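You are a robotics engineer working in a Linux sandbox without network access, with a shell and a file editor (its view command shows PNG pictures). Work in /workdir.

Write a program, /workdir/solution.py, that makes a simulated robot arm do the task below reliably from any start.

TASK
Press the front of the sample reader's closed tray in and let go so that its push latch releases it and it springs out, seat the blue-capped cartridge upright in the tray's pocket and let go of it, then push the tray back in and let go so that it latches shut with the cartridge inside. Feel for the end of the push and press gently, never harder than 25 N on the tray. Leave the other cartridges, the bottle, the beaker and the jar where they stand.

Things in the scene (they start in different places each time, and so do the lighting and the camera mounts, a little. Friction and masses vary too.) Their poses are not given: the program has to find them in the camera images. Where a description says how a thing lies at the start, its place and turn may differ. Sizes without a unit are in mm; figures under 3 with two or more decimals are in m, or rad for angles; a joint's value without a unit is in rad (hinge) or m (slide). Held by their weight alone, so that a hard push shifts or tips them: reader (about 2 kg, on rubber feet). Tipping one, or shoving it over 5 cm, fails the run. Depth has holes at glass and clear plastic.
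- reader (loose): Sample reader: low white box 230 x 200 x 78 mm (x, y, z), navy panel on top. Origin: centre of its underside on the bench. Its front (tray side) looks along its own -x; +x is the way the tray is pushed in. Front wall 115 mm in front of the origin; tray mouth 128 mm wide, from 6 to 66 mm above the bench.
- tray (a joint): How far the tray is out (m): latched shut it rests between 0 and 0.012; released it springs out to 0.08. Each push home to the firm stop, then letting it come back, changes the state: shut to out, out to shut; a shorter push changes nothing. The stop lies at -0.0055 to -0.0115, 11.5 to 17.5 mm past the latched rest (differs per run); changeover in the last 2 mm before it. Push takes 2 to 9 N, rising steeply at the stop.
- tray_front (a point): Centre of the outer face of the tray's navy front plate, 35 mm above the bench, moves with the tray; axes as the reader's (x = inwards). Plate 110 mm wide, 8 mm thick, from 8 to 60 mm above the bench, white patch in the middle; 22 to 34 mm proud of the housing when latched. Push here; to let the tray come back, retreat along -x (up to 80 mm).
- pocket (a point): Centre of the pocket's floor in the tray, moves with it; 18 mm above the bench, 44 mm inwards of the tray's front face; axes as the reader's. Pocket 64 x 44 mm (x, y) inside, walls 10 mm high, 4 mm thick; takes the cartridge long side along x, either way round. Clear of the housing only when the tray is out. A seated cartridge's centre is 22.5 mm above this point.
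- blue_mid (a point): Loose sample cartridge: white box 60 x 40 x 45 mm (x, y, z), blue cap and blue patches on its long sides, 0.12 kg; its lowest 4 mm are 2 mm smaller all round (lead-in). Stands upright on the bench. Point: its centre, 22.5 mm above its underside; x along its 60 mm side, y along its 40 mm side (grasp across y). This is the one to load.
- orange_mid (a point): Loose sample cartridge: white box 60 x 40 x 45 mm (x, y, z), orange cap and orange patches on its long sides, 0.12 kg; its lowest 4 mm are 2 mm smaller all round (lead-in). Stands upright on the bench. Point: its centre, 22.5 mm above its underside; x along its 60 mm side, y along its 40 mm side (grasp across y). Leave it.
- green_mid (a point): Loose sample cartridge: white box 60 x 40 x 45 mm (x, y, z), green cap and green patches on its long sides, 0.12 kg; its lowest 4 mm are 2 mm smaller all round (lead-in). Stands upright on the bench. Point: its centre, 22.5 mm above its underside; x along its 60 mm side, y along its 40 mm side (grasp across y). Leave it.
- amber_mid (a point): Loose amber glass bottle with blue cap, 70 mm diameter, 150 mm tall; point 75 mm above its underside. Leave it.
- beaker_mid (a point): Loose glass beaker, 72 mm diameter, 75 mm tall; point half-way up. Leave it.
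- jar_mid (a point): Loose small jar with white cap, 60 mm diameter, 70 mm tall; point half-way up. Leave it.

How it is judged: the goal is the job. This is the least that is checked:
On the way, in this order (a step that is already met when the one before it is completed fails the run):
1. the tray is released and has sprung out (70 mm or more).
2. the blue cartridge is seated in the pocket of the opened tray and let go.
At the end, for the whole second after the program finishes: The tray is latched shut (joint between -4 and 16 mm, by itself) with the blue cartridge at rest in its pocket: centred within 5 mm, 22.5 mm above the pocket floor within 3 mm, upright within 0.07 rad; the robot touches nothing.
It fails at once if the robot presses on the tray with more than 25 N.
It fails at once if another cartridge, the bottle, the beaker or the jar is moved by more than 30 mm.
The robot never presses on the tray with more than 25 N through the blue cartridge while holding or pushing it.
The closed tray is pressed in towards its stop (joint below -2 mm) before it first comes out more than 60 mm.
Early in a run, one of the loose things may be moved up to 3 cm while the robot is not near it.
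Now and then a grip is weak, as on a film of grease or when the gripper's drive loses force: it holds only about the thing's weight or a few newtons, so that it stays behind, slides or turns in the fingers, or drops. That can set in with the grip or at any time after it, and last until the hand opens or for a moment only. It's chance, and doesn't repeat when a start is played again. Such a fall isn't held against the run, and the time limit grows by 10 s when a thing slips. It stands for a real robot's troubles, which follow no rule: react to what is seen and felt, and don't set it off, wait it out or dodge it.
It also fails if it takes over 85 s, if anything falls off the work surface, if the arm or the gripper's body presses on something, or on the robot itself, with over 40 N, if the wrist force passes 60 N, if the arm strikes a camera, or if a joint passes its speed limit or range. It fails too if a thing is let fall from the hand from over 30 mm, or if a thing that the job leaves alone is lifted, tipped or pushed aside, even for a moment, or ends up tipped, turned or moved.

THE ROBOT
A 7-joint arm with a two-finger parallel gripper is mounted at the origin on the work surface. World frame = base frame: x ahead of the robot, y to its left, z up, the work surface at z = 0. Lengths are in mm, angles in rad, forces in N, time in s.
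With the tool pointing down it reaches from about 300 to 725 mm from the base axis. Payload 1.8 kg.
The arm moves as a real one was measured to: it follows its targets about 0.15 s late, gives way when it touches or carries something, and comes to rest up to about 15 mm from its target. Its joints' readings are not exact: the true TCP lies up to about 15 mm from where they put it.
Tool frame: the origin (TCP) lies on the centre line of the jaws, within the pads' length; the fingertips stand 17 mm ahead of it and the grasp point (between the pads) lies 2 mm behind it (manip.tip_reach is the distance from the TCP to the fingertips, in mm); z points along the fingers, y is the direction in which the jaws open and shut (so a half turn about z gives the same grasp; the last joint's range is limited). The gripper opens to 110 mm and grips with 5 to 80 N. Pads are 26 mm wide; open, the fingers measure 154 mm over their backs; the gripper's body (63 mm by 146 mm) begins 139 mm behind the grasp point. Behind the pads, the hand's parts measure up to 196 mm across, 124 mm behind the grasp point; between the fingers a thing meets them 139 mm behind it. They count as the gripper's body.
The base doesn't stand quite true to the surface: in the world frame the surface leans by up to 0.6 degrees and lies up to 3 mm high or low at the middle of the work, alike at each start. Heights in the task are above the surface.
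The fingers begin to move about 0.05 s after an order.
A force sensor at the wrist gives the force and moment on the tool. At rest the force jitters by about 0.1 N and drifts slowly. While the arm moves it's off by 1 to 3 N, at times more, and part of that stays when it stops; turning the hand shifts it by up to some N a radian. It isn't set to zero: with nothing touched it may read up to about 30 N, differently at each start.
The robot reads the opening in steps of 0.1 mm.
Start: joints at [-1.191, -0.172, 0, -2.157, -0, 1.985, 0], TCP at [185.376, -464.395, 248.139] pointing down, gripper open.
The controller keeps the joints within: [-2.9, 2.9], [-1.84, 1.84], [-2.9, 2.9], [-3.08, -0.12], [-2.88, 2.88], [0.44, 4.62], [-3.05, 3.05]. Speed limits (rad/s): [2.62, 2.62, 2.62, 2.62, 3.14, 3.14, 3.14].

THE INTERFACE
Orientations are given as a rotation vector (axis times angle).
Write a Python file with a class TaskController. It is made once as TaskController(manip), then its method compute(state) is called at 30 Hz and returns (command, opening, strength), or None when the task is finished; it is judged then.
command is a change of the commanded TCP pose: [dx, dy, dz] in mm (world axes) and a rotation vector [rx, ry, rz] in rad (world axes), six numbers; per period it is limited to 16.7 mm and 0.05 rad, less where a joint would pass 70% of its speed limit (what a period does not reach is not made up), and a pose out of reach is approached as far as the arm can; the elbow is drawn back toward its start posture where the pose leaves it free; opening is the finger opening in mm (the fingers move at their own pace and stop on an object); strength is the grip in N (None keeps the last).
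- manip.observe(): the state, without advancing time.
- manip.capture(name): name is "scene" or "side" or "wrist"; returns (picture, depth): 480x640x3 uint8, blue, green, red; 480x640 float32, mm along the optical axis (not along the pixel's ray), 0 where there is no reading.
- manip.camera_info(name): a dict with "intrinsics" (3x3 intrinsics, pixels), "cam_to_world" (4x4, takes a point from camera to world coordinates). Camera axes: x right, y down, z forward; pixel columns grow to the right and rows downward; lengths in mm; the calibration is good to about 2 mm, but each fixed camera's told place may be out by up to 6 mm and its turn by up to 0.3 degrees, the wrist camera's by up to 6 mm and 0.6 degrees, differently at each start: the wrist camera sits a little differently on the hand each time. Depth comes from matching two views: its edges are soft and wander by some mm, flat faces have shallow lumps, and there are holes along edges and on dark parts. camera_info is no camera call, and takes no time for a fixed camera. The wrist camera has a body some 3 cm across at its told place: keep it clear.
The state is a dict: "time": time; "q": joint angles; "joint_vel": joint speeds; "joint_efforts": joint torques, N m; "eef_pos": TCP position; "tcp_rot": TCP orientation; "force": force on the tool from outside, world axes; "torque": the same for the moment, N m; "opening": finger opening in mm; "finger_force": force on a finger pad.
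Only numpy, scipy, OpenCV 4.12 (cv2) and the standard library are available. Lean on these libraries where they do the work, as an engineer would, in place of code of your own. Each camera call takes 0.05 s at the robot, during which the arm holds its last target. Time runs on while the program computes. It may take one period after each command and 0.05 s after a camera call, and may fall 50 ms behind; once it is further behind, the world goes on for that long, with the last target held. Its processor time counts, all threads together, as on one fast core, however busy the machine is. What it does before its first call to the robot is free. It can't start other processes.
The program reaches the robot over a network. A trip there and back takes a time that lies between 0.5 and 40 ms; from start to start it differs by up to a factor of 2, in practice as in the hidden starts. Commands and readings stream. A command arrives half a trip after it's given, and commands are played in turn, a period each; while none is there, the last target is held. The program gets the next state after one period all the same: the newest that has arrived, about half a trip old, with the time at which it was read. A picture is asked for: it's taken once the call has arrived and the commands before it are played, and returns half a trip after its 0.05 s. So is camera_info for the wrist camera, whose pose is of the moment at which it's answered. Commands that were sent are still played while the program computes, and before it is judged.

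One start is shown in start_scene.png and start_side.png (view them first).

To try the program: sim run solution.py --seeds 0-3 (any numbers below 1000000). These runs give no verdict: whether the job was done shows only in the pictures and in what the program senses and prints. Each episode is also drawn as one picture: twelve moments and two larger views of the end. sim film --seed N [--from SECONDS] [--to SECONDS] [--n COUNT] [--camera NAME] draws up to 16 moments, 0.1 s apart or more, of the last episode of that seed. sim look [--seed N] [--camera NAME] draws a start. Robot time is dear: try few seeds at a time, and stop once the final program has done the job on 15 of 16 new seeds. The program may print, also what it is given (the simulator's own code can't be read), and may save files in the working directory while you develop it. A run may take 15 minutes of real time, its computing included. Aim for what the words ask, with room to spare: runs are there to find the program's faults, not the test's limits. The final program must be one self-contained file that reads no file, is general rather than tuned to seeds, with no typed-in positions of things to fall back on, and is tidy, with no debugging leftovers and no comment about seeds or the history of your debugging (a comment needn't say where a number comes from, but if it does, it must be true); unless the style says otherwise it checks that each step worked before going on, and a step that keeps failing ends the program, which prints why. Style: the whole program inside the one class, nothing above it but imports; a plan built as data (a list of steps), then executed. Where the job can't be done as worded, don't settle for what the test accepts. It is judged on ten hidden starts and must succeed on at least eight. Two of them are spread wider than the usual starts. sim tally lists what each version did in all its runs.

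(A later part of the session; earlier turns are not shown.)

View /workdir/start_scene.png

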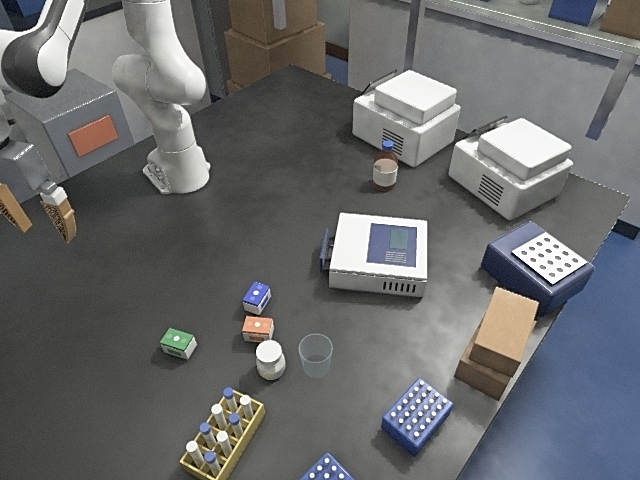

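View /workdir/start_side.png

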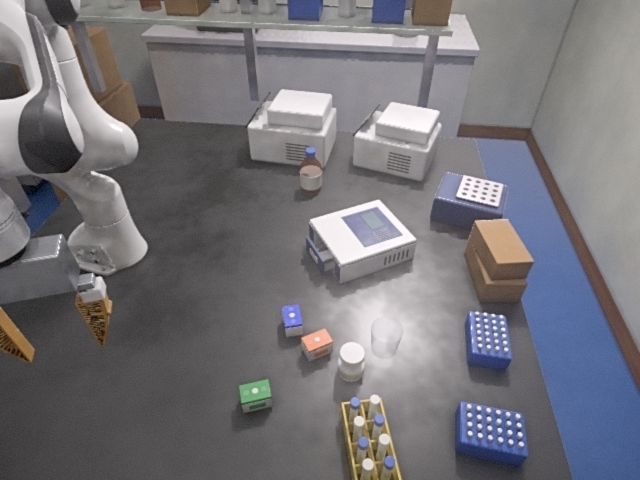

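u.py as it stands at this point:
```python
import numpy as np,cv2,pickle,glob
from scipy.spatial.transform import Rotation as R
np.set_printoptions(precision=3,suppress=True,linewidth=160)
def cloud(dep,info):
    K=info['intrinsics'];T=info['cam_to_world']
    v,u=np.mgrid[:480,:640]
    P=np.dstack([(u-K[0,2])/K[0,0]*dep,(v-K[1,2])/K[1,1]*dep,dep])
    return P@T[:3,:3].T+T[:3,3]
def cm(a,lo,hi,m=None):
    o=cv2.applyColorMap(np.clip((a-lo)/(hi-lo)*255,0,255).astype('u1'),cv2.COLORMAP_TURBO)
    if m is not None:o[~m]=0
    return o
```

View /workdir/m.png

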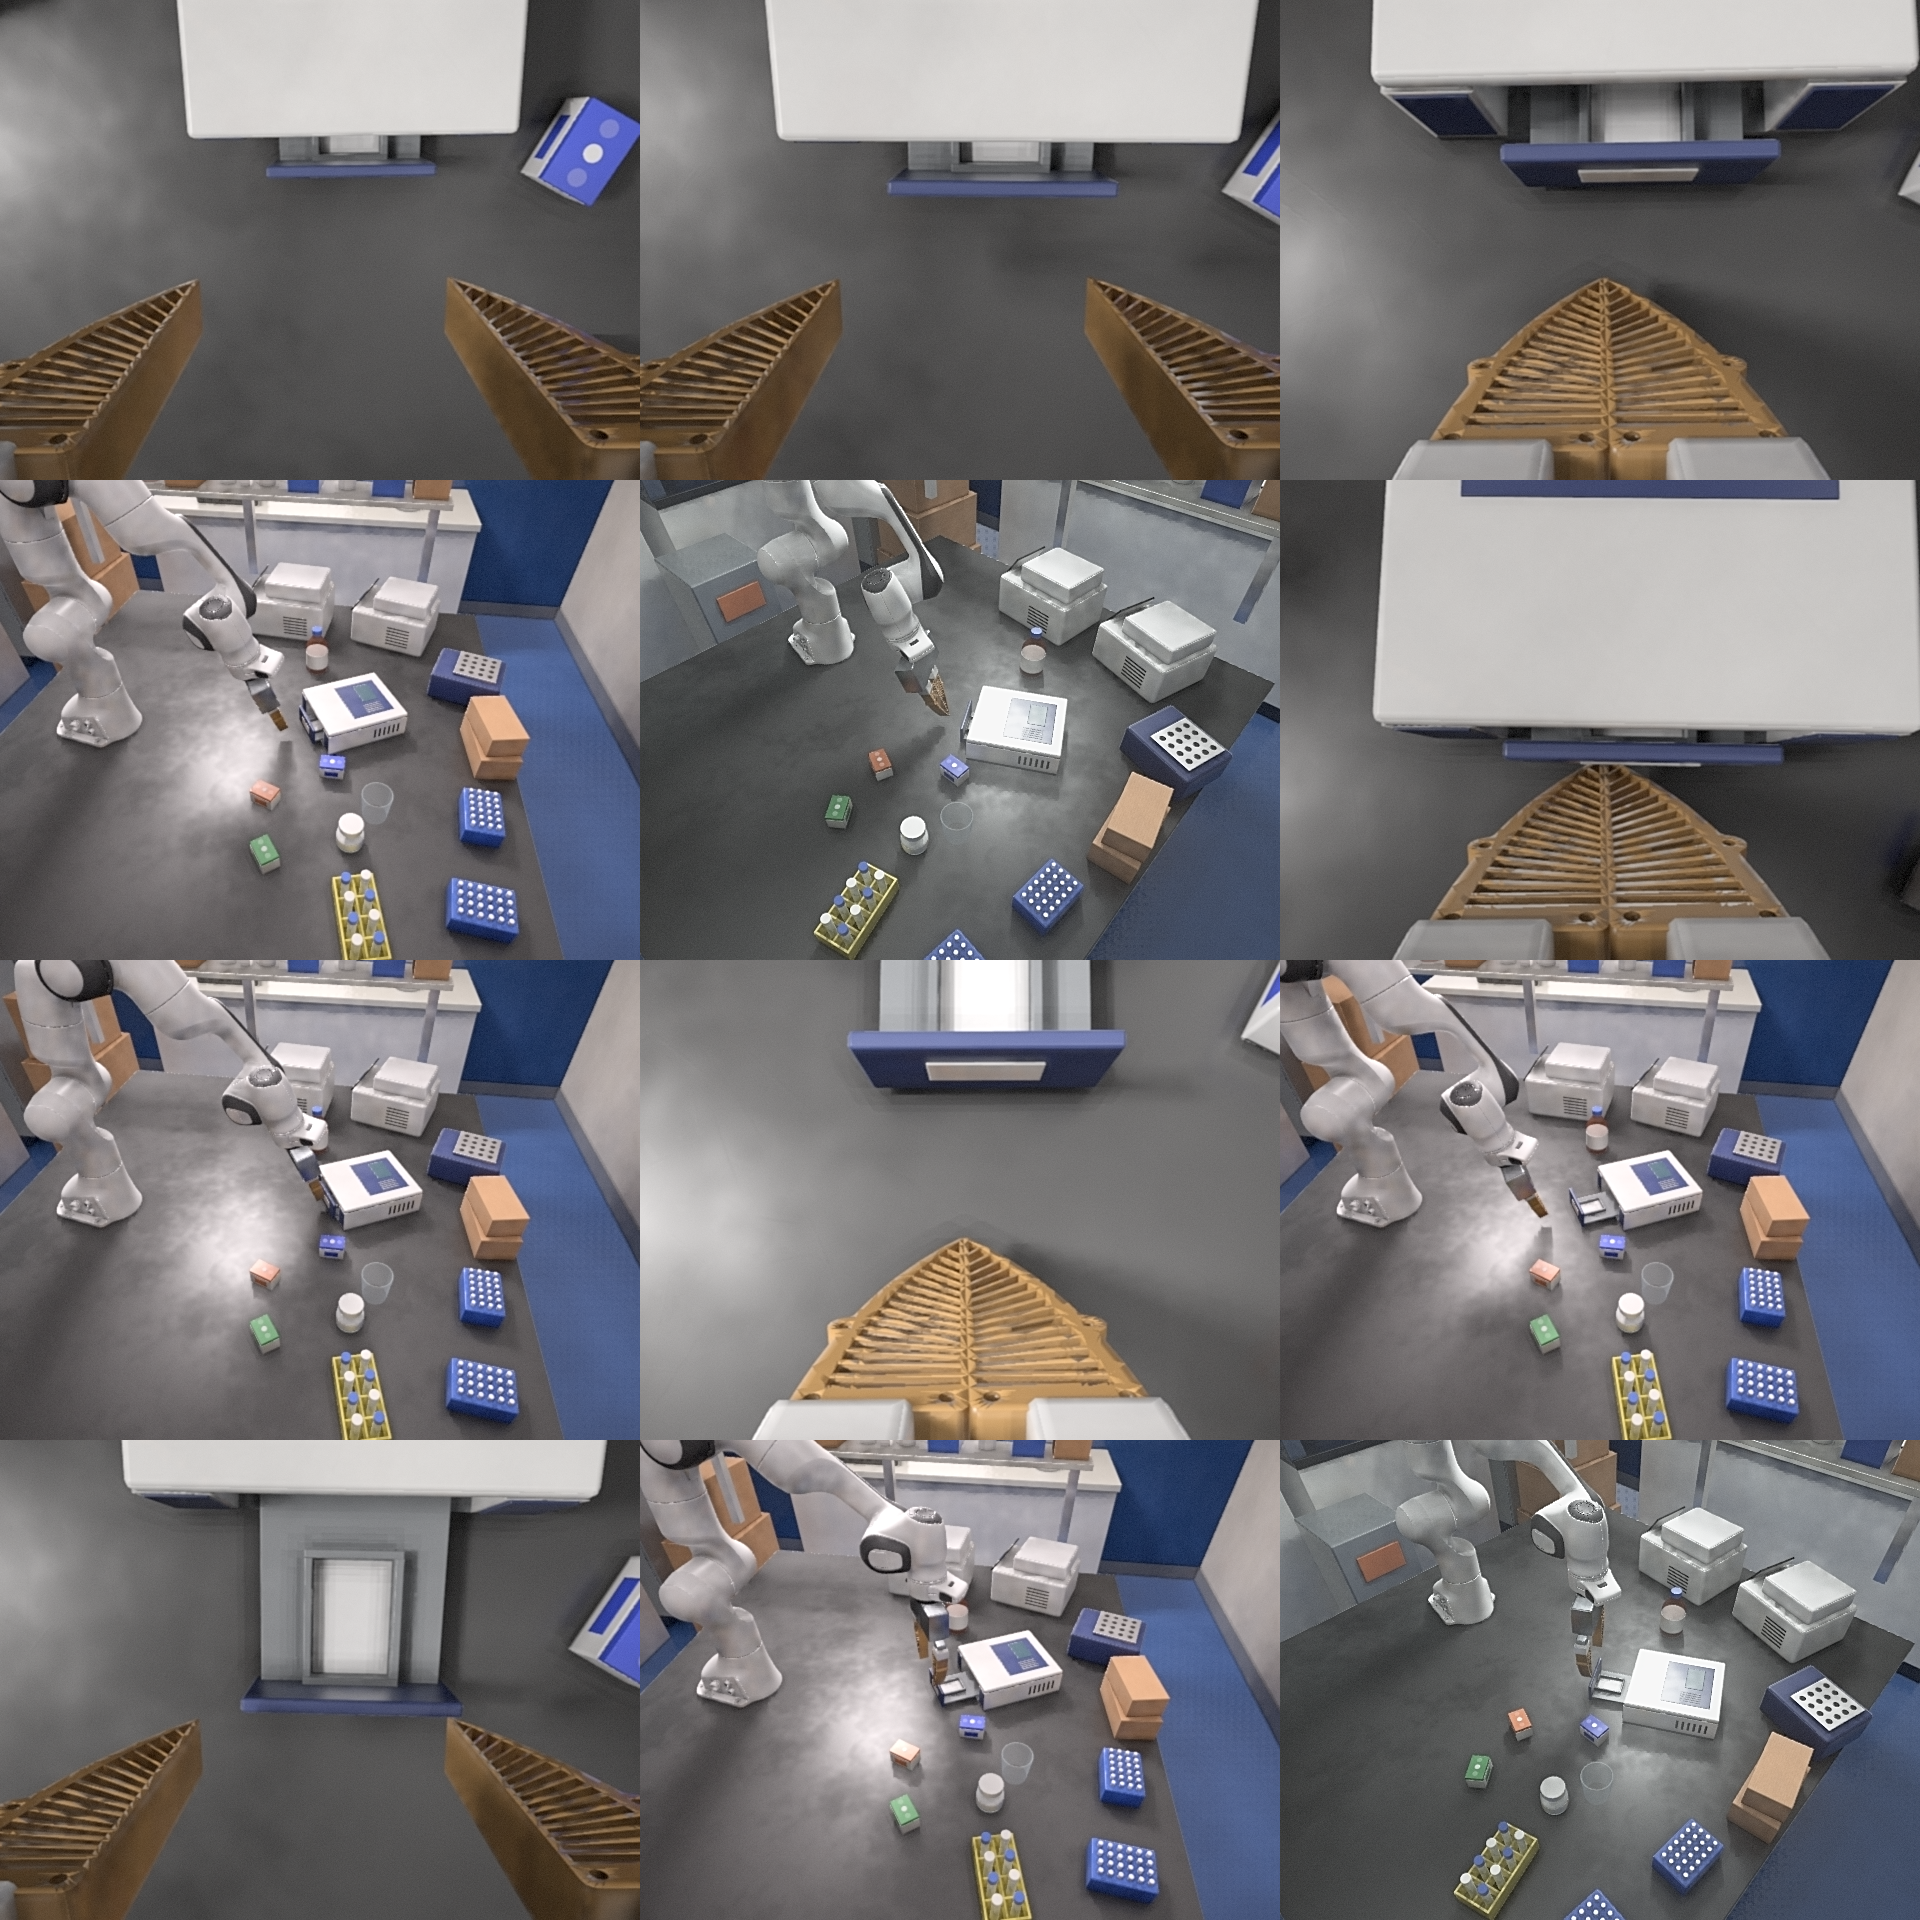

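```bash
cd /workdir; cat > a1.py <<'E'
from u import *
log,caps=pickle.load(open('d/p1.pkl','rb'))
def plane(P,ok):
    Q=P[::6,::6][ok[::6,::6]];Q=Q[abs(Q[:,2])<25];c=np.array([0,0,np.median(Q[:,2])])
    A=np.c_[Q[:,:2],np.ones(len(Q))]
    for t in(10,5,2.5):
        k=abs(A@c-Q[:,2])<t;c=np.linalg.lstsq(A[k],Q[k,2],rcond=None)[0]
    return c,np.std((A@c-Q[:,2])[k])
rows=[]
for i,(tag,c,im,d,info,st) in enumerate(caps):
    if c!='wrist':continue
    P=cloud(d,info);pl,s=plane(P,d>0);h=P[...,2]-P[...,:2]@pl[:2]-pl[2]
    top=(h>72)&(h<84)&(d>0)
    print(i,tag,pl[:2],round(pl[:2]@st['eef_pos'][:2]+pl[2],2),round(s,2),np.median(h[top]) if top.any() else 0)
    if i in(2,4,11): rows.append(np.hstack([im,cm(h,-5,85,d>0)]))
    if i in (1,11):
        Rt=R.from_rotvec(st['tcp_rot']).as_matrix();Q=(P-st['eef_pos'])@Rt
        f=(d>0)&(Q[...,2]<25)
        q=Q[f]
        for z in (14,10,0,-10,-20,-40,-60,-80):
            for sg in(-1,1):
                k=q[(abs(q[:,2]-z)<1.5)&(q[:,1]*sg>0)]
                if len(k):print('  z',z,'x',np.percentile(k[:,0],[2,98]),'y',np.percentile(k[:,1],[2,98]))
cv2.imwrite('m.png',np.vstack(rows))
z=lambda im,x,y:cv2.resize(im[y:y+130,x:x+130],None,fx=4,fy=4,interpolation=cv2.INTER_CUBIC)
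cv2.imwrite('m2.png',np.hstack([z(caps[2][2],510,85),z(caps[2][2],130,240),z(caps[11][2],340,170)]))
E
python3 a1.py
```

View /workdir/m.png

View /workdir/m2.png

```text
1  [ 0.013 -0.025] 10.7 0.86 77.6505242862394
  z 14 x [-29.517   7.756] y [-138.409  -53.663]
  z 14 x [-30.077   8.798] y [57.461 90.659]
  z 10 x [-38.854   8.651] y [-95.298 -52.565]
  z 10 x [-23.747   9.417] y [56.76  71.405]
  z 0 x [-22.665   9.419] y [-89.705 -51.896]
  z 0 x [-16.435   9.685] y [56.494 85.744]
  z -10 x [-19.      9.433] y [-77.186 -51.866]
  z -10 x [-13.538  10.038] y [56.503 82.081]
  z -20 x [-16.357   9.387] y [-83.727 -52.457]
  z -20 x [-20.738   9.949] y [56.755 84.846]
  z -40 x [-14.793   9.742] y [-82.455 -52.05 ]
  z -40 x [-26.533  10.46 ] y [56.49  89.673]
  z -60 x [-13.453  10.108] y [-88.169 -51.88 ]
  z -60 x [-14.382  10.762] y [56.804 89.411]
  z -80 x [-13.297   9.898] y [-82.901 -51.541]
  z -80 x [-13.201  10.904] y [57.118 82.953]
2 m1 [ 0.021 -0.009] 8.7 0.82 78.12947319175511
3 m2 [ 0.022 -0.008] 8.3 0.72 78.06614573846872
4 m3 [ 0.02 -0.01] 7.17 0.7 77.96411309881424
7 hold [ 0.023 -0.01 ] 8.88 0.71 78.14913124247454
9 back [ 0.019 -0.01 ] 6.52 0.68 78.5118393094267
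11 over [ 0.022 -0.008] 8.49 0.73 77.95936411640828
  z 14 x [-31.242   7.845] y [-104.938  -53.599]
  z 14 x [-25.769   8.709] y [57.14  84.182]
  z 10 x [-27.602   8.478] y [-68.879 -52.789]
  z 10 x [-32.106   9.23 ] y [ 56.71  102.775]
  z 0 x [-36.095   9.508] y [-77.783 -51.897]
  z 0 x [-19.206   9.941] y [56.436 94.912]
  z -10 x [-19.837   9.816] y [-74.886 -51.598]
  z -10 x [-16.777  10.43 ] y [56.11  89.106]
  z -20 x [-19.133   9.339] y [-87.31  -52.066]
  z -20 x [-16.662  10.267] y [56.116 84.005]
  z -40 x [-19.517   9.803] y [-89.848 -51.84 ]
  z -40 x [-18.754  10.509] y [56.289 86.14 ]
  z -60 x [-12.937   9.951] y [-85.154 -51.703]
  z -60 x [-13.372  10.939] y [56.504 87.993]
  z -80 x [-13.19    9.897] y [-83.042 -51.485]
  z -80 x [-13.165  10.888] y [56.618 82.64 ]
14 step [ 0.022 -0.008] 8.54 0.73 77.98736785996887
15 step [ 0.022 -0.007] 8.59 0.74 77.95953765239315
16 step [ 0.022 -0.007] 8.58 0.73 77.97048985153205
17 step [ 0.022 -0.007] 8.56 0.72 78.0198363561424
18 step [ 0.022 -0.007] 8.54 0.73 77.99324291780836
19 step [ 0.022 -0.007] 8.55 0.74 77.93478405283383
20 step [ 0.022 -0.007] 8.57 0.74 77.98883605836942
21 step [ 0.022 -0.007] 8.56 0.74 77.97161791363942
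```

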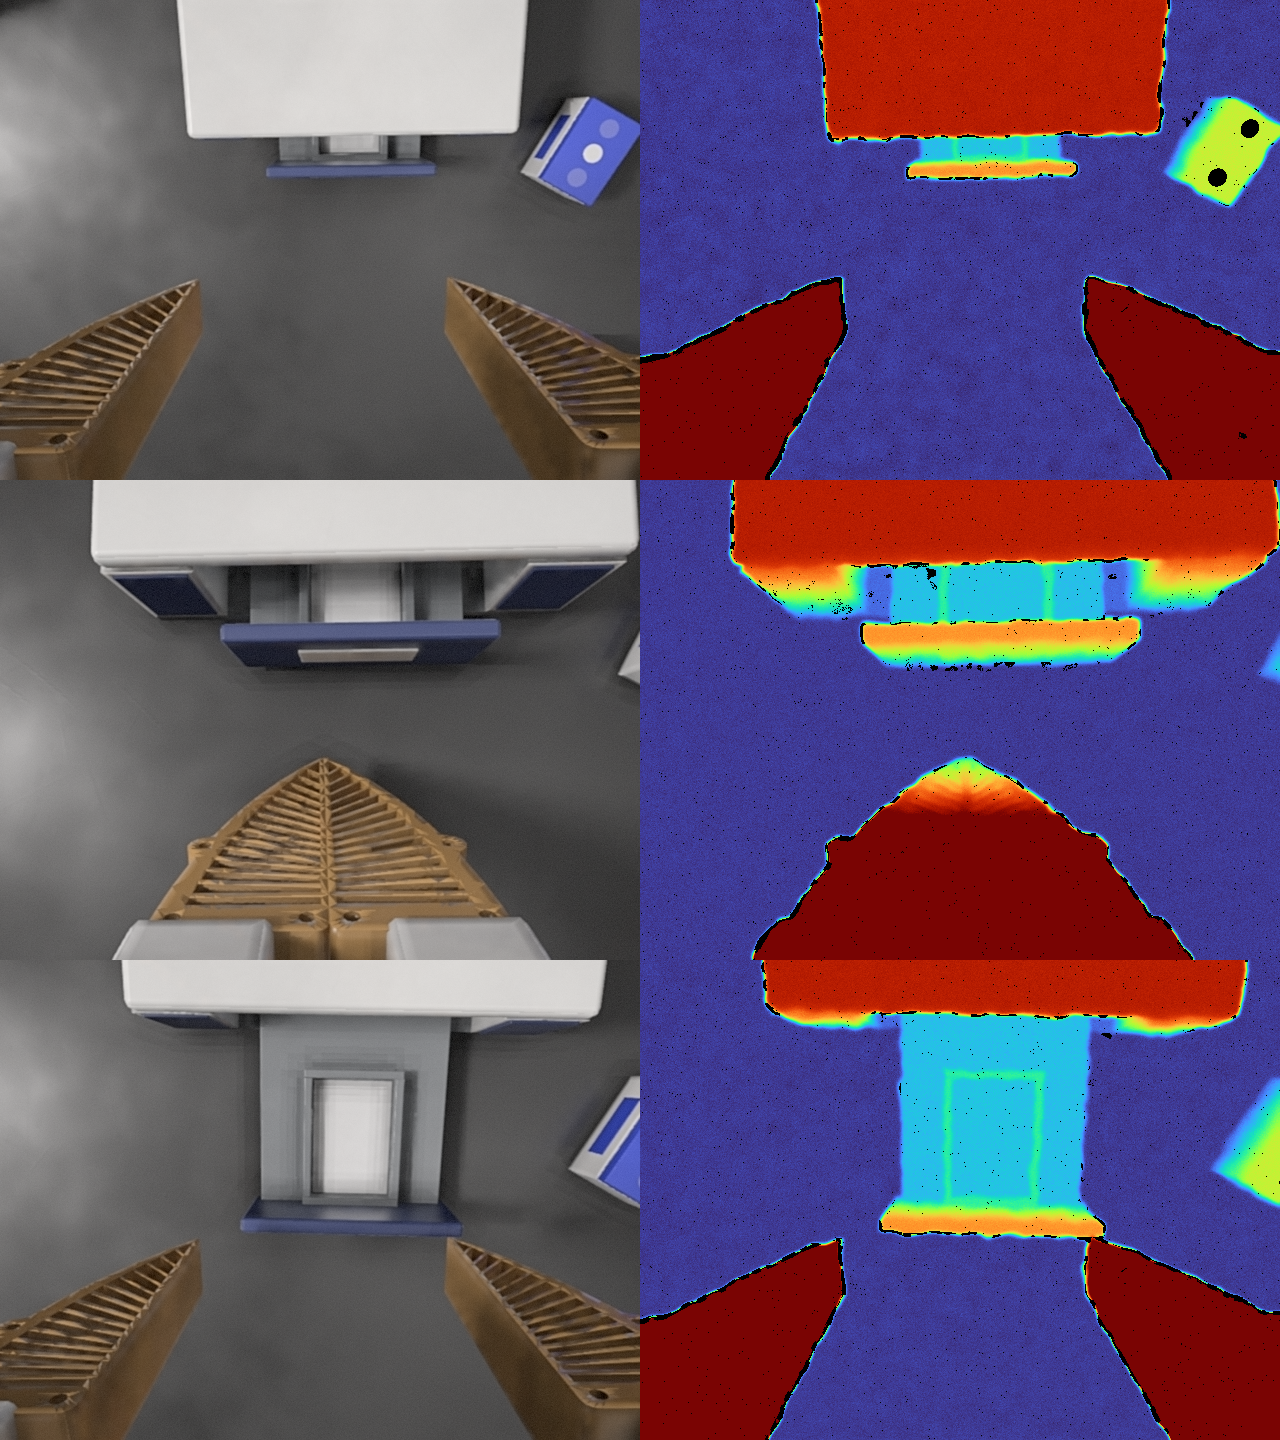

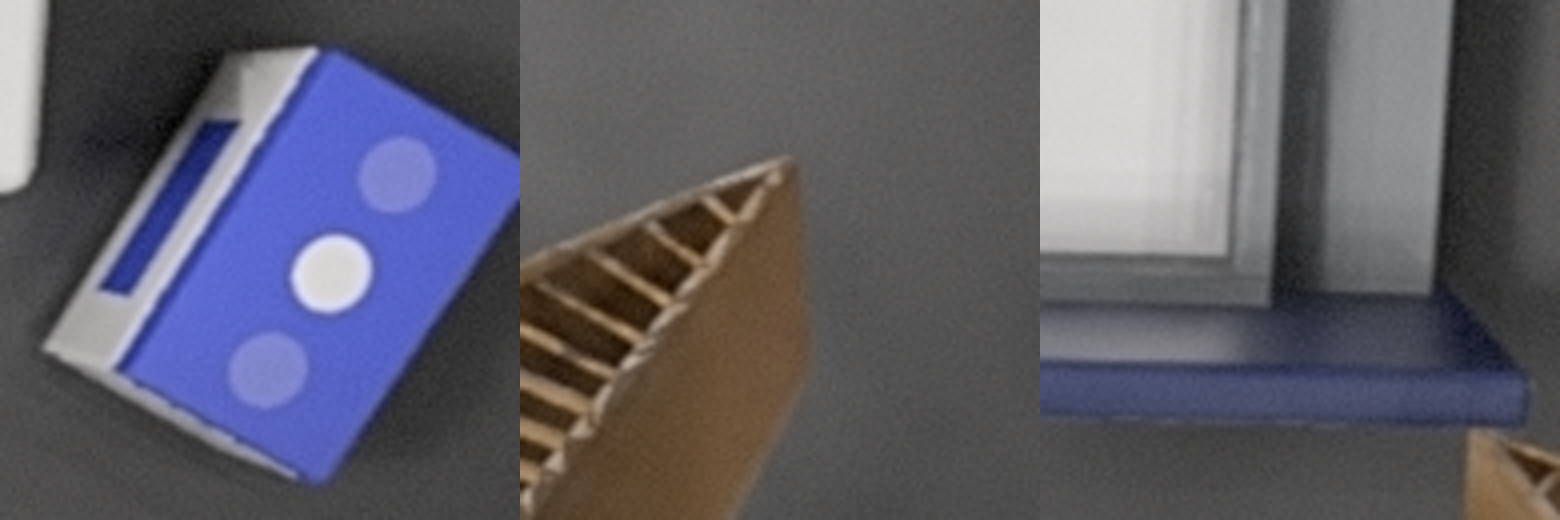

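```bash
cd /workdir; cat > solution.py <<'E'
from collections import deque
from types import SimpleNamespace

import cv2
import numpy as np
from scipy.optimize import least_squares
from scipy.spatial.transform import Rotation


class TaskController:
    """Opens the reader's tray, loads the blue cartridge and latches the tray shut.

    Poses are 4x4 matrices in mm. The fixed cameras only tell the wrist camera where to
    look; everything that is touched is measured with the wrist camera from close by, so
    that the arm's own position error cancels.

    Frames: `reader` lies on the bench under the middle of the front wall, x inwards;
    `cap` lies at the centre of the cartridge's top, x along it, z out of it.
    Steps and motions are generators that yield once per control period. A step that did
    not work raises RuntimeError.
    """

    PERIOD = 1 / 30
    LAG_PERIODS = 6
    GRIP = 40.0

    READER = (230.0, 200.0, 78.0)
    CARTRIDGE = (60.0, 40.0, 45.0)
    PLATE_TOP, PLATE_THICKNESS = 60.0, 8.0
    PLATE_SHUT, PLATE_OUT = (18.0, 38.0), (95.0, 108.0)  # how far proud of the housing
    STOP_TRAVEL = (11.5, 17.5)                           # from the latched rest
    POCKET_INSET, POCKET_FLOOR, POCKET_RIM = 44.0, 18.0, 28.0
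    PAD_HALF_WIDTH = 13.0

    LOOK_HEIGHT = 130.0      # TCP; the fingertips then clear all but the bottle
    CARRY_HEIGHT = 92.0      # the cartridge's underside
    PUSH_HEIGHT, PUSH_TILT = 35.0, 0.3
    PUSH_LIMIT = 14.0
    STOP_RISE = 1.4          # force above the spring's own that marks the stop
    GRASP_DEPTH = 25.0       # fingertips below the cap
    WIDE, NARROW = 110.0, 58.0

    def __init__(self, manip):
        self.manip = manip
        self.plan = [
            dict(name="survey", run=self.survey, retry="survey", tries=3),
            dict(name="find tray", run=self.find_tray, retry="find tray", tries=3),
            dict(name="open tray", run=self.open_tray, retry="open tray", tries=3),
            dict(name="find cartridge", run=self.find_cartridge, retry="find cartridge", tries=3),
            dict(name="pick", run=self.pick, retry="find cartridge", tries=4),
            dict(name="carry", run=self.carry, retry="find cartridge", tries=3),
            dict(name="seat", run=self.seat, retry="find cartridge", tries=3),
            dict(name="check load", run=self.check_load, retry="find cartridge", tries=3),
            dict(name="shut tray", run=self.shut_tray, retry="shut tray", tries=3),
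        ]
        self.runner = self.execute()

        self.state = self.tool = self.goal = self.sent = None
        self.opening = self.WIDE
        self.trail = deque(maxlen=self.LAG_PERIODS)
        self.forces = deque(maxlen=3)
        self.trim = np.zeros(6)
        self.free_axis = np.zeros(3)

        self.home = self.told_mount = self.mount = None
        self.reader = self.proud = self.stop = None
        self.cap = self.held = None
        self.fingertip = np.array([self.PAD_HALF_WIDTH, 0.0, manip.tip_reach])

    def compute(self, state):
        self.state = state
        self.tool = self.pose(state["eef_pos"], state["tcp_rot"])
        self.forces.append(state["force"])
        if self.goal is None:
            self.home = self.goal = self.sent = self.tool
        try:
            next(self.runner)
        except StopIteration:
            return None
        return self.servo(), self.opening, self.GRIP

    def execute(self):
        """Runs the plan; a failed step sends it back to that step's `retry` entry."""
        names = [step["name"] for step in self.plan]
        failures = dict.fromkeys(names, 0)
        index = 0
        while index < len(self.plan):
            step = self.plan[index]
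            try:
                yield from step["run"]()
                index += 1
            except RuntimeError as reason:
                print(f"{self.state['time']:.1f} s: '{step['name']}' failed: {reason}")
                failures[step["name"]] += 1
                if failures[step["name"]] >= step["tries"]:
                    print(f"Giving up: '{step['name']}' keeps failing: {reason}")
                    return
                index = names.index(step["retry"])
        print("Done: the tray is latched with the blue cartridge inside.")

    # ---------------------------------------------------------------- steps

    def survey(self):
        yield from self.wait(0.1)
        self.calibrate_mount()
        views = [self.view("scene"), self.view("side")]
        self.reader = self.first_of(self.spot_reader, views, "the reader")
        self.cap = self.first_of(self.spot_cap, views, "the blue cartridge")

    def find_tray(self):
        yield from self.look_at_tray()
        if abs(self.inv(self.reader) @ self.tool - self.over_pocket())[:2, 3].max() > 15:
            yield from self.look_at_tray()

    def open_tray(self):
        if self.proud < self.PLATE_OUT[0]:
            rest = -self.proud
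            yield from self.press(rest + self.STOP_TRAVEL[0] - 3, rest + self.STOP_TRAVEL[1] + 3)
            yield from self.look_at_tray()
        self.require(self.proud >= self.PLATE_OUT[0], f"the tray stands {self.proud:.0f} mm proud")

    def find_cartridge(self):
        yield from self.rise()
        try:
            yield from self.look_at_cap()
        except RuntimeError:
            yield from self.move(self.home)
            views = [self.view("scene"), self.view("side")]
            self.cap = self.first_of(self.spot_cap, views, "an upright blue cartridge")
            yield from self.look_at_cap()

    def pick(self):
        grasp = self.cap @ self.hand([0, 0, self.manip.tip_reach - self.GRASP_DEPTH])
        self.opening = self.NARROW
        yield from self.move(grasp @ self.pose([0, 0, -self.GRASP_DEPTH - 15]), tolerance=2)
        yield from self.move(grasp, speed=50, tolerance=2, guard=7)
        self.opening = 0.0
        yield from self.wait(0.6)
        try:
            self.require_grip()
            before = self.measure_held(self.view("wrist"))
            yield from self.move(self.raised(self.goal, 25), speed=60)
            self.held = self.measure_held(self.view("wrist"))
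            slip = self.gap(self.held, before)
            self.require(max(abs(slip[:3])) < 4 and max(abs(slip[3:])) < 0.1,
                         "the cartridge slipped in the fingers")
        except RuntimeError:
            yield from self.lower_to_touch(grasp)
            yield from self.let_go()
            raise

    def carry(self):
        try:
            underside = (self.inv(self.reader) @ self.tool @ self.held)[2, 3] - self.CARTRIDGE[2]
            yield from self.move(self.raised(self.goal, max(self.CARRY_HEIGHT - underside, 0)),
                                 speed=150, holding=True)
            yield from self.move(self.in_pocket(self.CARRY_HEIGHT), speed=170, holding=True)
            self.measure_hand_and_reader()
        except RuntimeError:
            self.cap = self.tool @ self.held
            self.require(False, "lost the cartridge on the way")

    def seat(self):
        hover = self.POCKET_RIM + 7
        try:
            yield from self.move(self.in_pocket(self.PLATE_TOP + 10, x=6), holding=True)
            yield from self.move(self.in_pocket(hover, x=5), speed=60, holding=True, guard=7)
            for x, y in [(0, 0), (0, 0), (2.5, 0), (-2.5, 0), (0, 2.5), (0, -2.5)]:
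                yield from self.move(self.in_pocket(hover, x, y), speed=40, tolerance=1.5, holding=True)
                self.measure_hand_and_reader()
                yield from self.move(self.in_pocket(hover, x, y), speed=40, tolerance=0.7, holding=True)
                yield from self.lower_to_touch(self.in_pocket(self.POCKET_FLOOR - 5, x, y))
                self.measure_hand_and_reader()
                if self.is_seated(self.tool @ self.held):
                    return
            self.require(False, "the cartridge does not go into the pocket")
        finally:
            self.cap = self.tool @ self.held

    def check_load(self):
        yield from self.let_go()
        yield from self.look_at_tray()
        self.cap = self.measure_cap(self.view("wrist"), self.cap[:3, 3])
        self.require(self.is_seated(self.cap), "the cartridge does not sit in the pocket")

    def shut_tray(self):
        if self.proud > self.PLATE_SHUT[1]:
            yield from self.press(self.stop - 4, self.stop + 4)
            yield from self.look_at_tray()
        self.require(self.PLATE_SHUT[0] <= self.proud <= self.PLATE_SHUT[1],
                     f"the tray stands {self.proud:.0f} mm proud")

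    # ---------------------------------------------------------------- skills

    def over_pocket(self):
        return self.hand([self.POCKET_INSET - np.mean(self.PLATE_OUT), 0, self.LOOK_HEIGHT])

    def look_at_tray(self):
        yield from self.rise()
        self.opening = self.WIDE
        yield from self.move(self.reader @ self.over_pocket(), tolerance=5)
        view = self.view("wrist")
        self.reader = self.measure_reader(view)
        self.proud = self.measure_plate(view)

    def look_at_cap(self):
        """Looks down on the cartridge, with the hand turned the way it will grasp."""
        for _ in range(3):
            x, y, top = self.cap[:3, 3]
            self.opening = self.WIDE
            height = max(self.LOOK_HEIGHT, top + 70)
            yaw = self.heading(self.wrist_friendly(self.cap))
            yield from self.move(self.pose([x, y, height], [0, 0, yaw]) @ self.hand([0, 0, 0]), tolerance=5)
            self.cap = self.wrist_friendly(self.measure_cap(self.view("wrist"), self.cap[:3, 3]))
            if np.hypot(*(self.cap[:2, 3] - [x, y])) < 25 and np.cos(self.heading(self.cap) - yaw) > 0.9:
                break
        self.require(self.cap[2, 2] > 0.8, "the cartridge does not stand upright")

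    def press(self, earliest, latest):
        """Pushes the tray to its stop with the shut fingertips and lets it come back.

        The stop is expected between `earliest` and `latest` (reader x). It is told by a
        rise over the force of the last few mm, as the reader slides at not much more.
        """
        def fingertip_at(x, z=self.PUSH_HEIGHT):
            return self.reader @ self.hand([x, 0, z], self.PUSH_TILT) @ self.pose(-self.fingertip)

        start, inwards = -self.proud - 14, self.reader[:3, 0]
        self.opening = 0.0
        yield from self.move(fingertip_at(start - 6, self.READER[2] + 20))
        yield from self.move(fingertip_at(start), speed=100, tolerance=2.5, guard=8)
        zero, places, pushes = self.force(), [], []
        deadline = self.state["time"] + 10
        self.free_axis = inwards
        while self.state["time"] < deadline:
            x = (self.inv(self.reader) @ self.tool @ np.r_[self.fingertip, 1])[0]
            push = (zero - self.force()) @ inwards
            places.append(x)
            pushes.append(push)
            recent = [f for p, f in zip(places, pushes) if x - 6 < p < x - 1.5]
            at_stop = x > earliest and recent and push > np.median(recent) + self.STOP_RISE
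            if at_stop or x > latest or push > self.PUSH_LIMIT:
                break
            speed = np.clip(1.8 * (earliest - x), 10, 45)
            self.goal = self.pose(inwards * speed * self.PERIOD) @ self.goal
            yield
        self.stop = x
        self.goal = fingertip_at(x - 1)
        yield from self.wait(0.2)
        self.free_axis = np.zeros(3)
        yield from self.move(fingertip_at(-self.PLATE_OUT[1] - 10), speed=90)

    def in_pocket(self, underside, x=0.0, y=0.0):
        """The tool pose that holds the cartridge over the pocket at this height."""
        place = [self.POCKET_INSET - self.proud + x, y, underside + self.CARTRIDGE[2]]
        return self.reader @ self.pose(place) @ self.inv(self.held)

    def is_seated(self, cap):
        local = self.inv(self.reader) @ cap
        x, y, z = local[:3, 3] - [self.POCKET_INSET - self.proud, 0, self.POCKET_FLOOR + self.CARTRIDGE[2]]
        return abs(x) < 4.5 and abs(y) < 4 and abs(z) < 2.5 and local[2, 2] > np.cos(0.06)

    def lower_to_touch(self, target):
        """Goes slowly down to `target`, or until what is held is set down."""
        zero = self.force()
        self.free_axis = np.array([0.0, 0.0, 1.0])
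        for pose in self.path(target, speed=18, linear=True) + [target] * self.LAG_PERIODS:
            if (self.force() - zero)[2] > 3:
                break
            self.goal = pose
            yield
        yield from self.wait(0.2)
        self.free_axis = np.zeros(3)
        self.goal = self.raised(self.goal, self.tool[2, 3] - self.goal[2, 3])

    def let_go(self):
        self.opening = self.NARROW
        yield from self.wait(0.5)

    def rise(self):
        climb = self.LOOK_HEIGHT - 20 - (self.inv(self.reader) @ self.goal)[2, 3]
        if climb > 0:
            yield from self.move(self.raised(self.goal, climb), speed=130)

    def require_grip(self):
        self.require(abs(self.state["opening"] - self.CARTRIDGE[1]) < 5, "the cartridge is not in the fingers")

    def wrist_friendly(self, cap):
        """Of the cap's two equal frames, the one that keeps the last joint far from its limits."""
        outward = cap[:2, 3] / np.hypot(*cap[:2, 3])
        if cap[:2, 0] @ (2 * outward + self.reader[:2, 0]) >= 0:
            return cap
        return cap @ self.pose([0, 0, 0], [0, 0, np.pi])

    # ---------------------------------------------------------------- motion

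    def servo(self):
        """The command that follows `goal`, with an integral trim against the arm's sag and friction.

        The trim rests during fast moves, and along `free_axis`, where contact is wanted.
        """
        self.trail.append(self.goal)
        error = self.gap(self.trail[0], self.tool)
        error[:3] -= self.free_axis * (self.free_axis @ error[:3])
        pace = self.gap(self.goal, self.trail[0]) / (self.LAG_PERIODS * self.PERIOD)
        gain = 2.8 / (1 + np.sum((pace / np.repeat([70, 0.15], 3)) ** 2))
        bound = np.repeat([25, 0.08], 3)
        self.trim = np.clip(self.trim + gain * self.PERIOD * error, -bound, bound)
        command = self.gap(self.shifted(self.goal, self.trim), self.sent)
        command /= max(1, np.linalg.norm(command[:3]) / 16, np.linalg.norm(command[3:]) / 0.048)
        self.sent = self.shifted(self.sent, command)
        return command

    def path(self, target, speed, linear=False):
        """One pose per period from `goal` to `target`, at a mean speed."""
        change = self.gap(target, self.goal)
        distance = np.linalg.norm(change[:3])
        seconds = max(distance / speed, np.linalg.norm(change[3:]) / 0.9, np.sqrt(distance / 250), 0.1)
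        shares = np.linspace(0, 1, int(seconds / self.PERIOD) + 2)[1:]
        if not linear:
            shares = shares ** 2 * (3 - 2 * shares)
        return [self.shifted(self.goal, share * change) for share in shares]

    def move(self, target, speed=250, tolerance=None, guard=18, holding=False):
        """Moves to `target` and, given a tolerance, waits there until the arm has come to rest."""
        zero = self.force()
        poses = self.path(target, speed) + [target] * self.LAG_PERIODS
        calm, previous = 0, self.tool
        for count, pose in enumerate(poses + [target] * (45 if tolerance else 0)):
            if np.linalg.norm(self.force() - zero) > guard:
                self.goal = self.tool
                self.require(False, "the hand ran into something")
            if holding:
                self.require_grip()
            if tolerance:
                error = self.gap(target, self.tool)
                near = np.linalg.norm(error[:3]) < tolerance and np.linalg.norm(error[3:]) < 0.02 * tolerance
                still = np.linalg.norm(self.gap(self.tool, previous)[:3]) < 0.2
                calm, previous = (calm + 1 if near and still else 0), self.tool
                if count >= len(poses) and calm >= 3:
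                    break
            self.goal = pose
            yield

    def wait(self, seconds):
        for _ in range(round(seconds / self.PERIOD)):
            yield

    def force(self):
        return np.mean(self.forces, axis=0)

    # ---------------------------------------------------------------- vision

    def view(self, name):
        """A picture with each pixel's world point and height above the bench seen in it."""
        picture, depth = self.manip.capture(name)
        info = self.manip.camera_info(name)
        view = SimpleNamespace(picture=picture, valid=depth > 0, K=info["intrinsics"], camera=info["cam_to_world"])
        if name == "wrist":
            view.tool = view.camera @ self.inv(self.told_mount)
            view.camera = view.tool @ self.mount
        rows, columns = np.indices(depth.shape, dtype=np.float32)
        pixels = cv2.merge([columns * depth, rows * depth, depth])
        view.points = cv2.transform(pixels, np.c_[view.camera[:3, :3] @ np.linalg.inv(view.K), view.camera[:3, 3]])
        sample = view.points[::6, ::6][view.valid[::6, ::6]]
        view.bench = self.fit_plane(sample[abs(sample[:, 2]) < 30], (12, 6, 3), level=True)
        view.height = self.local(view, view.bench)[..., 2]
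        blue, green, red = cv2.split(cv2.GaussianBlur(picture, (3, 3), 0).astype(np.float32))
        view.brightness = (blue + green + red) / 3
        view.blueness = blue - np.maximum(green, red)
        return view

    def calibrate_mount(self):
        """Corrects the wrist camera's place on the hand from where it sees the open fingertips."""
        picture, depth = self.manip.capture("wrist")
        info = self.manip.camera_info("wrist")
        self.told_mount = self.inv(self.tool) @ info["cam_to_world"]
        blue, _, red = cv2.split(cv2.GaussianBlur(picture, (3, 3), 0).astype(np.float32))
        close = cv2.dilate(np.uint8((depth > 0) & (depth < 260)), np.ones((13, 13), np.uint8))
        rows, columns = np.nonzero((red > 1.2 * blue + 6) & (close > 0))
        rays = []
        for side in (-1, 1):
            mine = side * (columns - info["intrinsics"][0, 2]) > 0
            self.require(mine.sum() > 1000, "the wrist camera does not see the fingers")
            tip = np.argmin(rows[mine] + side * columns[mine])
            ray = self.told_mount[:3, :3] @ np.linalg.solve(info["intrinsics"], [columns[mine][tip], rows[mine][tip], 1])
            rays.append(ray / ray[2])
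        reach = self.state["opening"] / abs(rays[0][1] - rays[1][1])
        shift = self.fingertip - (self.told_mount[:3, 3] + reach * np.mean(rays, axis=0))
        self.mount = self.pose(np.clip(shift, -9, 9)) @ self.told_mount

    def spot_reader(self, view):
        """The reader's rough frame in a fixed camera: a top of its height and size, facing the robot."""
        for mask in self.blobs(view.valid & (abs(view.height - self.READER[2]) < 7), 1500):
            centre, size, yaw = self.rectangle(view.points[mask][:, :2])
            if np.all(abs(size - self.READER[:2]) < 25):
                frames = [self.pose([*centre, 0], [0, 0, yaw + k * np.pi / 2]) for k in range(4)]
                frames = [frame for frame in frames if frame[:2, 0] @ centre > 0]
                frame = max(frames, key=lambda frame: self.tray_evidence(view, frame))
                return frame @ self.pose([-self.READER[0] / 2, 0, 0])
        return None

    def tray_evidence(self, view, frame):
        """How many points stand where the shut tray would, for a reader centred on `frame`."""
        x, y, _ = cv2.split(self.local(view, frame))
        ahead = -x - self.READER[0] / 2
        return np.sum(view.valid & (ahead > 8) & (ahead < 40) & (abs(y) < 50) & (abs(view.height - 45) < 20))

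    def spot_cap(self, view):
        """The cap's rough frame in a fixed camera."""
        found = []
        for mask in self.blobs(self.blue_mask(view), 60):
            mask &= view.valid
            if mask.sum() < 40:
                continue
            top = np.percentile(view.height[mask], 70)
            centre, size, yaw = self.rectangle(view.points[mask & (view.height > top - 8)][:, :2])
            misfit = abs(size - self.CARTRIDGE[:2]).max()
            if misfit < 20 and 35 < top < 75:
                found.append((misfit + abs(top - self.CARTRIDGE[2]), self.pose([*centre, top], [0, 0, yaw])))
        return min(found, key=lambda item: item[0])[1] if found else None

    def measure_reader(self, view):
        """The reader's frame from the front and side edges of its top."""
        rough = self.on_bench(view, self.reader)
        x, y, _ = cv2.split(self.local(view, rough))
        top = view.valid & (abs(view.height - self.READER[2]) < 3) & (x > -50) & (abs(y) < 150)
        masks = self.blobs(top, 8000)
        self.require(masks, "the wrist camera does not see the reader")
        mask = max(masks, key=np.sum)
        across = np.c_[x[mask], y[mask]]
        _, _, yaw = self.rectangle(across)
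        yaw = (yaw + np.pi / 4) % (np.pi / 2) - np.pi / 4
        across = across @ Rotation.from_rotvec([0, 0, yaw]).as_matrix()[:2, :2]
        low, high = np.percentile(across, [0.5, 99.5], axis=0)
        half = self.READER[1] / 2
        self.require(high[1] - low[1] > 1.4 * half, "the wrist camera sees too little of the reader")
        middle = low[1] + half if abs(low[1]) < abs(high[1]) else high[1] - half
        face = rough @ self.pose([0, 0, 0], [0, 0, yaw]) @ self.pose([low[0], middle, self.READER[2]])
        edges = [((0, -90), (0, 90)), ((8, half), (45, half)), ((45, -half), (8, -half))]
        return self.fit_edges(view, view.brightness, face, edges) @ self.pose([0, 0, -self.READER[2]])

    def measure_plate(self, view):
        """How far the outer face of the tray's plate stands proud of the housing."""
        x, y, z = cv2.split(self.local(view, self.reader))
        top = view.valid & (abs(z - self.PLATE_TOP) < 2.5) & (abs(abs(y) - 39) < 11) & (x < -8) & (x > -115)
        self.require(top.sum() > 100, "the wrist camera does not see the tray's plate")
        front = np.median(x[top]) - self.PLATE_THICKNESS / 2
        face = self.reader @ self.pose([front, 0, self.PLATE_TOP])
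        offsets = self.edge_offsets(view, view.blueness, face, (0, -48), (0, 48))[2]
        return np.median(offsets) - front

    def measure_cap(self, view, expected):
        """The frame of the blue cap nearest to `expected`, whether it stands, leans or is held."""
        found = []
        for mask in self.blobs(self.blue_mask(view), 1500):
            inner = cv2.erode(np.uint8(mask), np.ones((9, 9), np.uint8)).astype(bool) & view.valid
            if inner.sum() < 600:
                continue
            plane = self.fit_plane(view.points[inner], (6, 3, 1.5))
            flat = self.local(view, plane)
            centre, size, yaw = self.rectangle(flat[mask & view.valid & (abs(flat[..., 2]) < 2.5)][:, :2])
            if np.all(abs(size - self.CARTRIDGE[:2]) < 9):
                found.append(plane @ self.pose([*centre, 0], [0, 0, yaw]))
        self.require(found, "the wrist camera does not see the blue cap")
        face = min(found, key=lambda cap: np.linalg.norm(cap[:3, 3] - expected))
        a, b = np.divide(self.CARTRIDGE[:2], 2)
        edges = [((-a, 4 - b), (-a, b - 4)), ((4 - a, b), (a - 4, b)),
                 ((a, b - 4), (a, 4 - b)), ((a - 4, -b), (4 - a, -b))]
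        return self.fit_edges(view, view.blueness, face, edges)

    def measure_held(self, view):
        """The cap's frame in the tool's."""
        held = self.inv(view.tool) @ self.measure_cap(view, view.tool[:3, 3])
        self.require(np.all(abs(held[:3, 3]) < [25, 8, 22]), "the cartridge is not in the fingers")
        return held if held[0, 0] > 0 else held @ self.pose([0, 0, 0], [0, 0, np.pi])

    def measure_hand_and_reader(self):
        view = self.view("wrist")
        self.held = self.measure_held(view)
        self.reader = self.measure_reader(view)

    def blue_mask(self, view):
        """Blue pixels that are not the reader's own navy parts."""
        x, y, _ = cv2.split(self.local(view, self.reader))
        housing = (x > -8) & (x < self.READER[0]) & (abs(y) < 108) & (view.height < self.READER[2] + 8)
        plate = abs(x + (self.proud or self.PLATE_SHUT[1] - 10) - 2) < 9.5
        plate &= (abs(y) < 62) & (view.height < self.PLATE_TOP + 2)
        mask = view.valid & (view.blueness > 12 + 0.1 * view.brightness) & ~housing & ~plate
        return cv2.morphologyEx(np.uint8(mask), cv2.MORPH_CLOSE, np.ones((3, 3), np.uint8)) > 0

    def fit_edges(self, view, image, face, edges):
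        """Slides and turns `face` in its plane until its edges lie where `image` falls off."""
        for _ in range(2):
            parts = [self.edge_offsets(view, image, face, *edge) for edge in edges]
            places, normals, offsets = (np.concatenate(part) for part in zip(*parts))
            lever = places[:, 0] * normals[:, 1] - places[:, 1] * normals[:, 0]
            design = np.c_[normals, lever / 50, np.ones(len(offsets))]
            fit = least_squares(lambda p: np.r_[design @ p - offsets, 0.1 * p], np.zeros(4), loss="cauchy", f_scale=0.5)
            face = face @ self.pose([*fit.x[:2], 0], [0, 0, fit.x[2] / 50])
        return face

    def edge_offsets(self, view, image, face, start, end):
        """Places along an edge (outside to its left), its normal, and how far out `image` falls most steeply."""
        along = np.subtract(end, start, dtype=float)
        normal = np.array([-along[1], along[0]]) / np.linalg.norm(along)
        places, steps = np.linspace(start, end, 48), np.arange(-5, 5.01, 0.125)
        grid = places[:, None] + steps[None, :, None] * normal
        homography = view.K @ (self.inv(view.camera) @ face)[:3, [0, 1, 3]]
        pixels = cv2.perspectiveTransform(grid, homography).astype(np.float32)
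        strip = cv2.remap(image, pixels, None, cv2.INTER_LINEAR, borderValue=np.nan)
        profiles = cv2.GaussianBlur(strip.reshape(8, 6, -1).mean(axis=1), (7, 1), 0)
        seen = np.isfinite(profiles).all(axis=1)
        offsets = steps[np.gradient(profiles[seen], axis=1).argmin(axis=1)]
        return places.reshape(8, 6, 2).mean(axis=1)[seen], np.tile(normal, (seen.sum(), 1)), offsets

    def fit_plane(self, points, bands, level=False):
        """A frame on the plane that most points lie on, z upwards; outliers are shed in narrowing bands."""
        self.require(len(points) > 100, "too few depth readings")
        points = points.astype(float)
        design = np.c_[points[:, :2], np.ones(len(points))]
        slope = [0, 0, np.median(points[:, 2])] if level else np.linalg.lstsq(design, points[:, 2], rcond=None)[0]
        for band in bands:
            keep = abs(design @ slope - points[:, 2]) < band
            self.require(keep.sum() > 50, "no flat face in the depth readings")
            slope = np.linalg.lstsq(design[keep], points[keep, 2], rcond=None)[0]
        turn = Rotation.align_vectors([[-slope[0], -slope[1], 1]], [[0, 0, 1]])[0]
        return self.pose(points[keep].mean(axis=0), turn.as_rotvec())

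    def on_bench(self, view, frame):
        """`frame` laid flat on the bench as this view sees it."""
        local = self.inv(view.bench) @ frame
        return view.bench @ self.pose([*local[:2, 3], 0], [0, 0, self.heading(local)])

    def local(self, view, frame):
        return cv2.transform(view.points, self.inv(frame)[:3])

    def first_of(self, finder, views, what):
        for view in views:
            found = finder(view)
            if found is not None:
                return found
        raise RuntimeError(f"the fixed cameras do not see {what}")

    @staticmethod
    def blobs(mask, least):
        count, labels, stats, _ = cv2.connectedComponentsWithStats(np.uint8(mask), connectivity=4)
        return [labels == k for k in range(1, count) if stats[k, cv2.CC_STAT_AREA] >= least]

    @staticmethod
    def rectangle(points):
        """Centre, (long, short) size and the long side's direction of the least box around 2D points."""
        centre, size, degrees = cv2.minAreaRect(np.ascontiguousarray(points, dtype=np.float32))
        return np.array(centre), np.sort(size)[::-1], np.radians(degrees + 90 * (size[1] > size[0]))

    # ---------------------------------------------------------------- poses

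    @staticmethod
    def require(condition, reason):
        if not condition:
            raise RuntimeError(reason)

    @staticmethod
    def pose(place, turn=(0, 0, 0)):
        matrix = np.eye(4)
        matrix[:3, :3] = Rotation.from_rotvec(turn).as_matrix()
        matrix[:3, 3] = place
        return matrix

    @staticmethod
    def inv(pose):
        return np.linalg.inv(pose)

    @staticmethod
    def heading(pose):
        return np.arctan2(pose[1, 0], pose[0, 0])

    @staticmethod
    def gap(to, start):
        """The shift and turn, in world axes, from `start` to `to`."""
        return np.r_[to[:3, 3] - start[:3, 3], Rotation.from_matrix(to[:3, :3] @ start[:3, :3].T).as_rotvec()]

    def shifted(self, pose, change):
        result = self.pose(pose[:3, 3] + change[:3], change[3:])
        result[:3, :3] = result[:3, :3] @ pose[:3, :3]
        return result

    def raised(self, pose, height):
        return self.pose([0, 0, height]) @ pose

    def hand(self, place, tilt=0.0):
        """The tool pointing down at `place`, its camera towards +x, its tips tilted that way too."""
        return self.pose(place, [0, -tilt, 0]) @ self.pose([0, 0, 0], [np.pi, 0, 0])
E
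cat > off.py <<'E'
from u import *
from solution import TaskController as TC
import time
class M:
    tip_reach=17.
    def capture(s,n): return s.c[0],s.c[1]
    def camera_info(s,n): return s.c[2]
def setup(c,m,st,cap): 
    c.state=st;c.tool=c.pose(st['eef_pos'],st['tcp_rot']);m.c=cap
def pp(T): return np.r_[T[:3,3],R.from_matrix(T[:3,:3]).as_euler('xyz')]
if __name__=='__main__':
  for f in sorted(glob.glob('d/s*.pkl'))[::-1]:
    o=pickle.load(open(f,'rb'));m=M();c=TC(m);setup(c,m,o['st'],o['wrist']);c.calibrate_mount();print('shift',(c.mount-c.told_mount)[:3,3])
    for n in('side','scene'):
        m.c=o[n];v=c.view(n);c.reader=c.spot_reader(v);print(n,pp(c.reader),pp(c.spot_cap(v)))
  log,caps=pickle.load(open('d/p1.pkl','rb'))
  for i,(tag,n,im,d,info,st) in enumerate(caps):
    if n!='wrist' or i in(1,9):continue
    m.c=im,d,info;t=time.time();v=c.view(n)
    c.reader=c.measure_reader(v);c.proud=c.measure_plate(v);print(i,tag,pp(c.reader),round(c.proud,2),round(time.time()-t,3))
    if i==2: print('cap',pp(c.measure_cap(v,np.zeros(3))))
    if i>=11:
        x,y,z=cv2.split(c.local(v,c.reader));x=x-(44-c.proud);k=v.valid&(z>23)&(z<31)
        print('    rim',[round(float(np.median(a[k&b])),2) for a,b in((x,(abs(x-34)<6)&(abs(y)<15)),(y,(abs(y-24)<6)&(abs(x)<22)),(y,(abs(y+24)<6)&(abs(x)<22)))],
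         'patch',[np.median(c.edge_offsets(v,v.brightness,c.reader@c.pose([44-c.proud,0,18]),*e)[2]) for e in [((-30,-15),(-30,15)),((30,15),(30,-15)),((-25,20),(25,20)),((25,-20),(-25,-20))]])
E
python3 off.py
```

```text
shift [2.684 3.435 2.849]
side [621.912  11.899   0.      0.      0.      0.987] [ 443.047 -315.293   43.176    0.       0.       0.626]
scene [620.331  17.576   0.      0.      0.      0.967] [ 445.914 -309.661   44.109    0.       0.       0.644]
shift [ 3.047 -1.592  3.864]
side [563.838  51.353   0.      0.      0.      0.521] [ 614.51  -105.879   44.003    0.       0.       0.015]
scene [559.191  51.384   0.      0.      0.      0.503] [ 612.987 -109.933   42.287    0.       0.       3.073]
2 m1 [572.293  43.82    6.196  -0.018  -0.014   0.508] 25.54 0.046
cap [636.339 -99.803  53.699   0.001   0.021  -3.136]
3 m2 [571.817  44.475   5.86   -0.018  -0.016   0.509] 25.21 0.024
4 m3 [567.744  48.581   5.891  -0.019  -0.013   0.538] 24.43 0.02
7 hold [615.396  64.281   7.048  -0.019  -0.015   0.489] 12.29 0.03
11 over [610.974  64.822   6.62   -0.017  -0.016   0.496] 98.64 0.019
    rim [32.84, 23.97, -23.67] patch [np.float64(1.9375), np.float64(0.0625), np.float64(-4.625), np.float64(0.625)]
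14 step [611.026  64.908   6.666  -0.017  -0.016   0.497] 98.55 0.025
    rim [32.63, 24.09, -23.57] patch [np.float64(2.0), np.float64(0.0), np.float64(-4.5625), np.float64(0.625)]
15 step [611.4    64.954   6.737  -0.017  -0.016   0.498] 98.74 0.019
    rim [32.5, 24.13, -23.26] patch [np.float64(2.125), np.float64(-0.25), np.float64(-4.375), np.float64(0.375)]
16 step [611.796  64.909   6.737  -0.017  -0.016   0.496] 99.29 0.018
    rim [33.02, 24.41, -23.39] patch [np.float64(1.875), np.float64(0.0625), np.float64(-4.5), np.float64(0.25)]
17 step [611.072  65.063   6.669  -0.017  -0.016   0.497] 98.79 0.021
    rim [33.04, 23.98, -23.53] patch [np.float64(1.8125), np.float64(0.1875), np.float64(-4.625), np.float64(0.625)]
18 step [611.1    65.057   6.691  -0.017  -0.016   0.497] 98.59 0.02
    rim [32.84, 23.98, -23.55] patch [np.float64(2.0625), np.float64(-0.125), np.float64(1.0), np.float64(0.625)]
19 step [611.069  65.179   6.764  -0.017  -0.016   0.488] 98.73 0.021
    rim [32.86, 23.49, -24.3] patch [np.float64(1.875), np.float64(0.125), np.float64(0.5), np.float64(1.1875)]
20 step [611.094  65.188   6.715  -0.017  -0.016   0.498] 98.67 0.022
    rim [32.85, 24.24, -23.51] patch [np.float64(1.875), np.float64(0.125), np.float64(1.125), np.float64(0.5625)]
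21 step [611.089  65.144   6.72   -0.017  -0.016   0.498] 98.81 0.019
    rim [32.77, 23.78, -23.46] patch [np.float64(1.875), np.float64(0.125), np.float64(-4.625), np.float64(0.5)]
```

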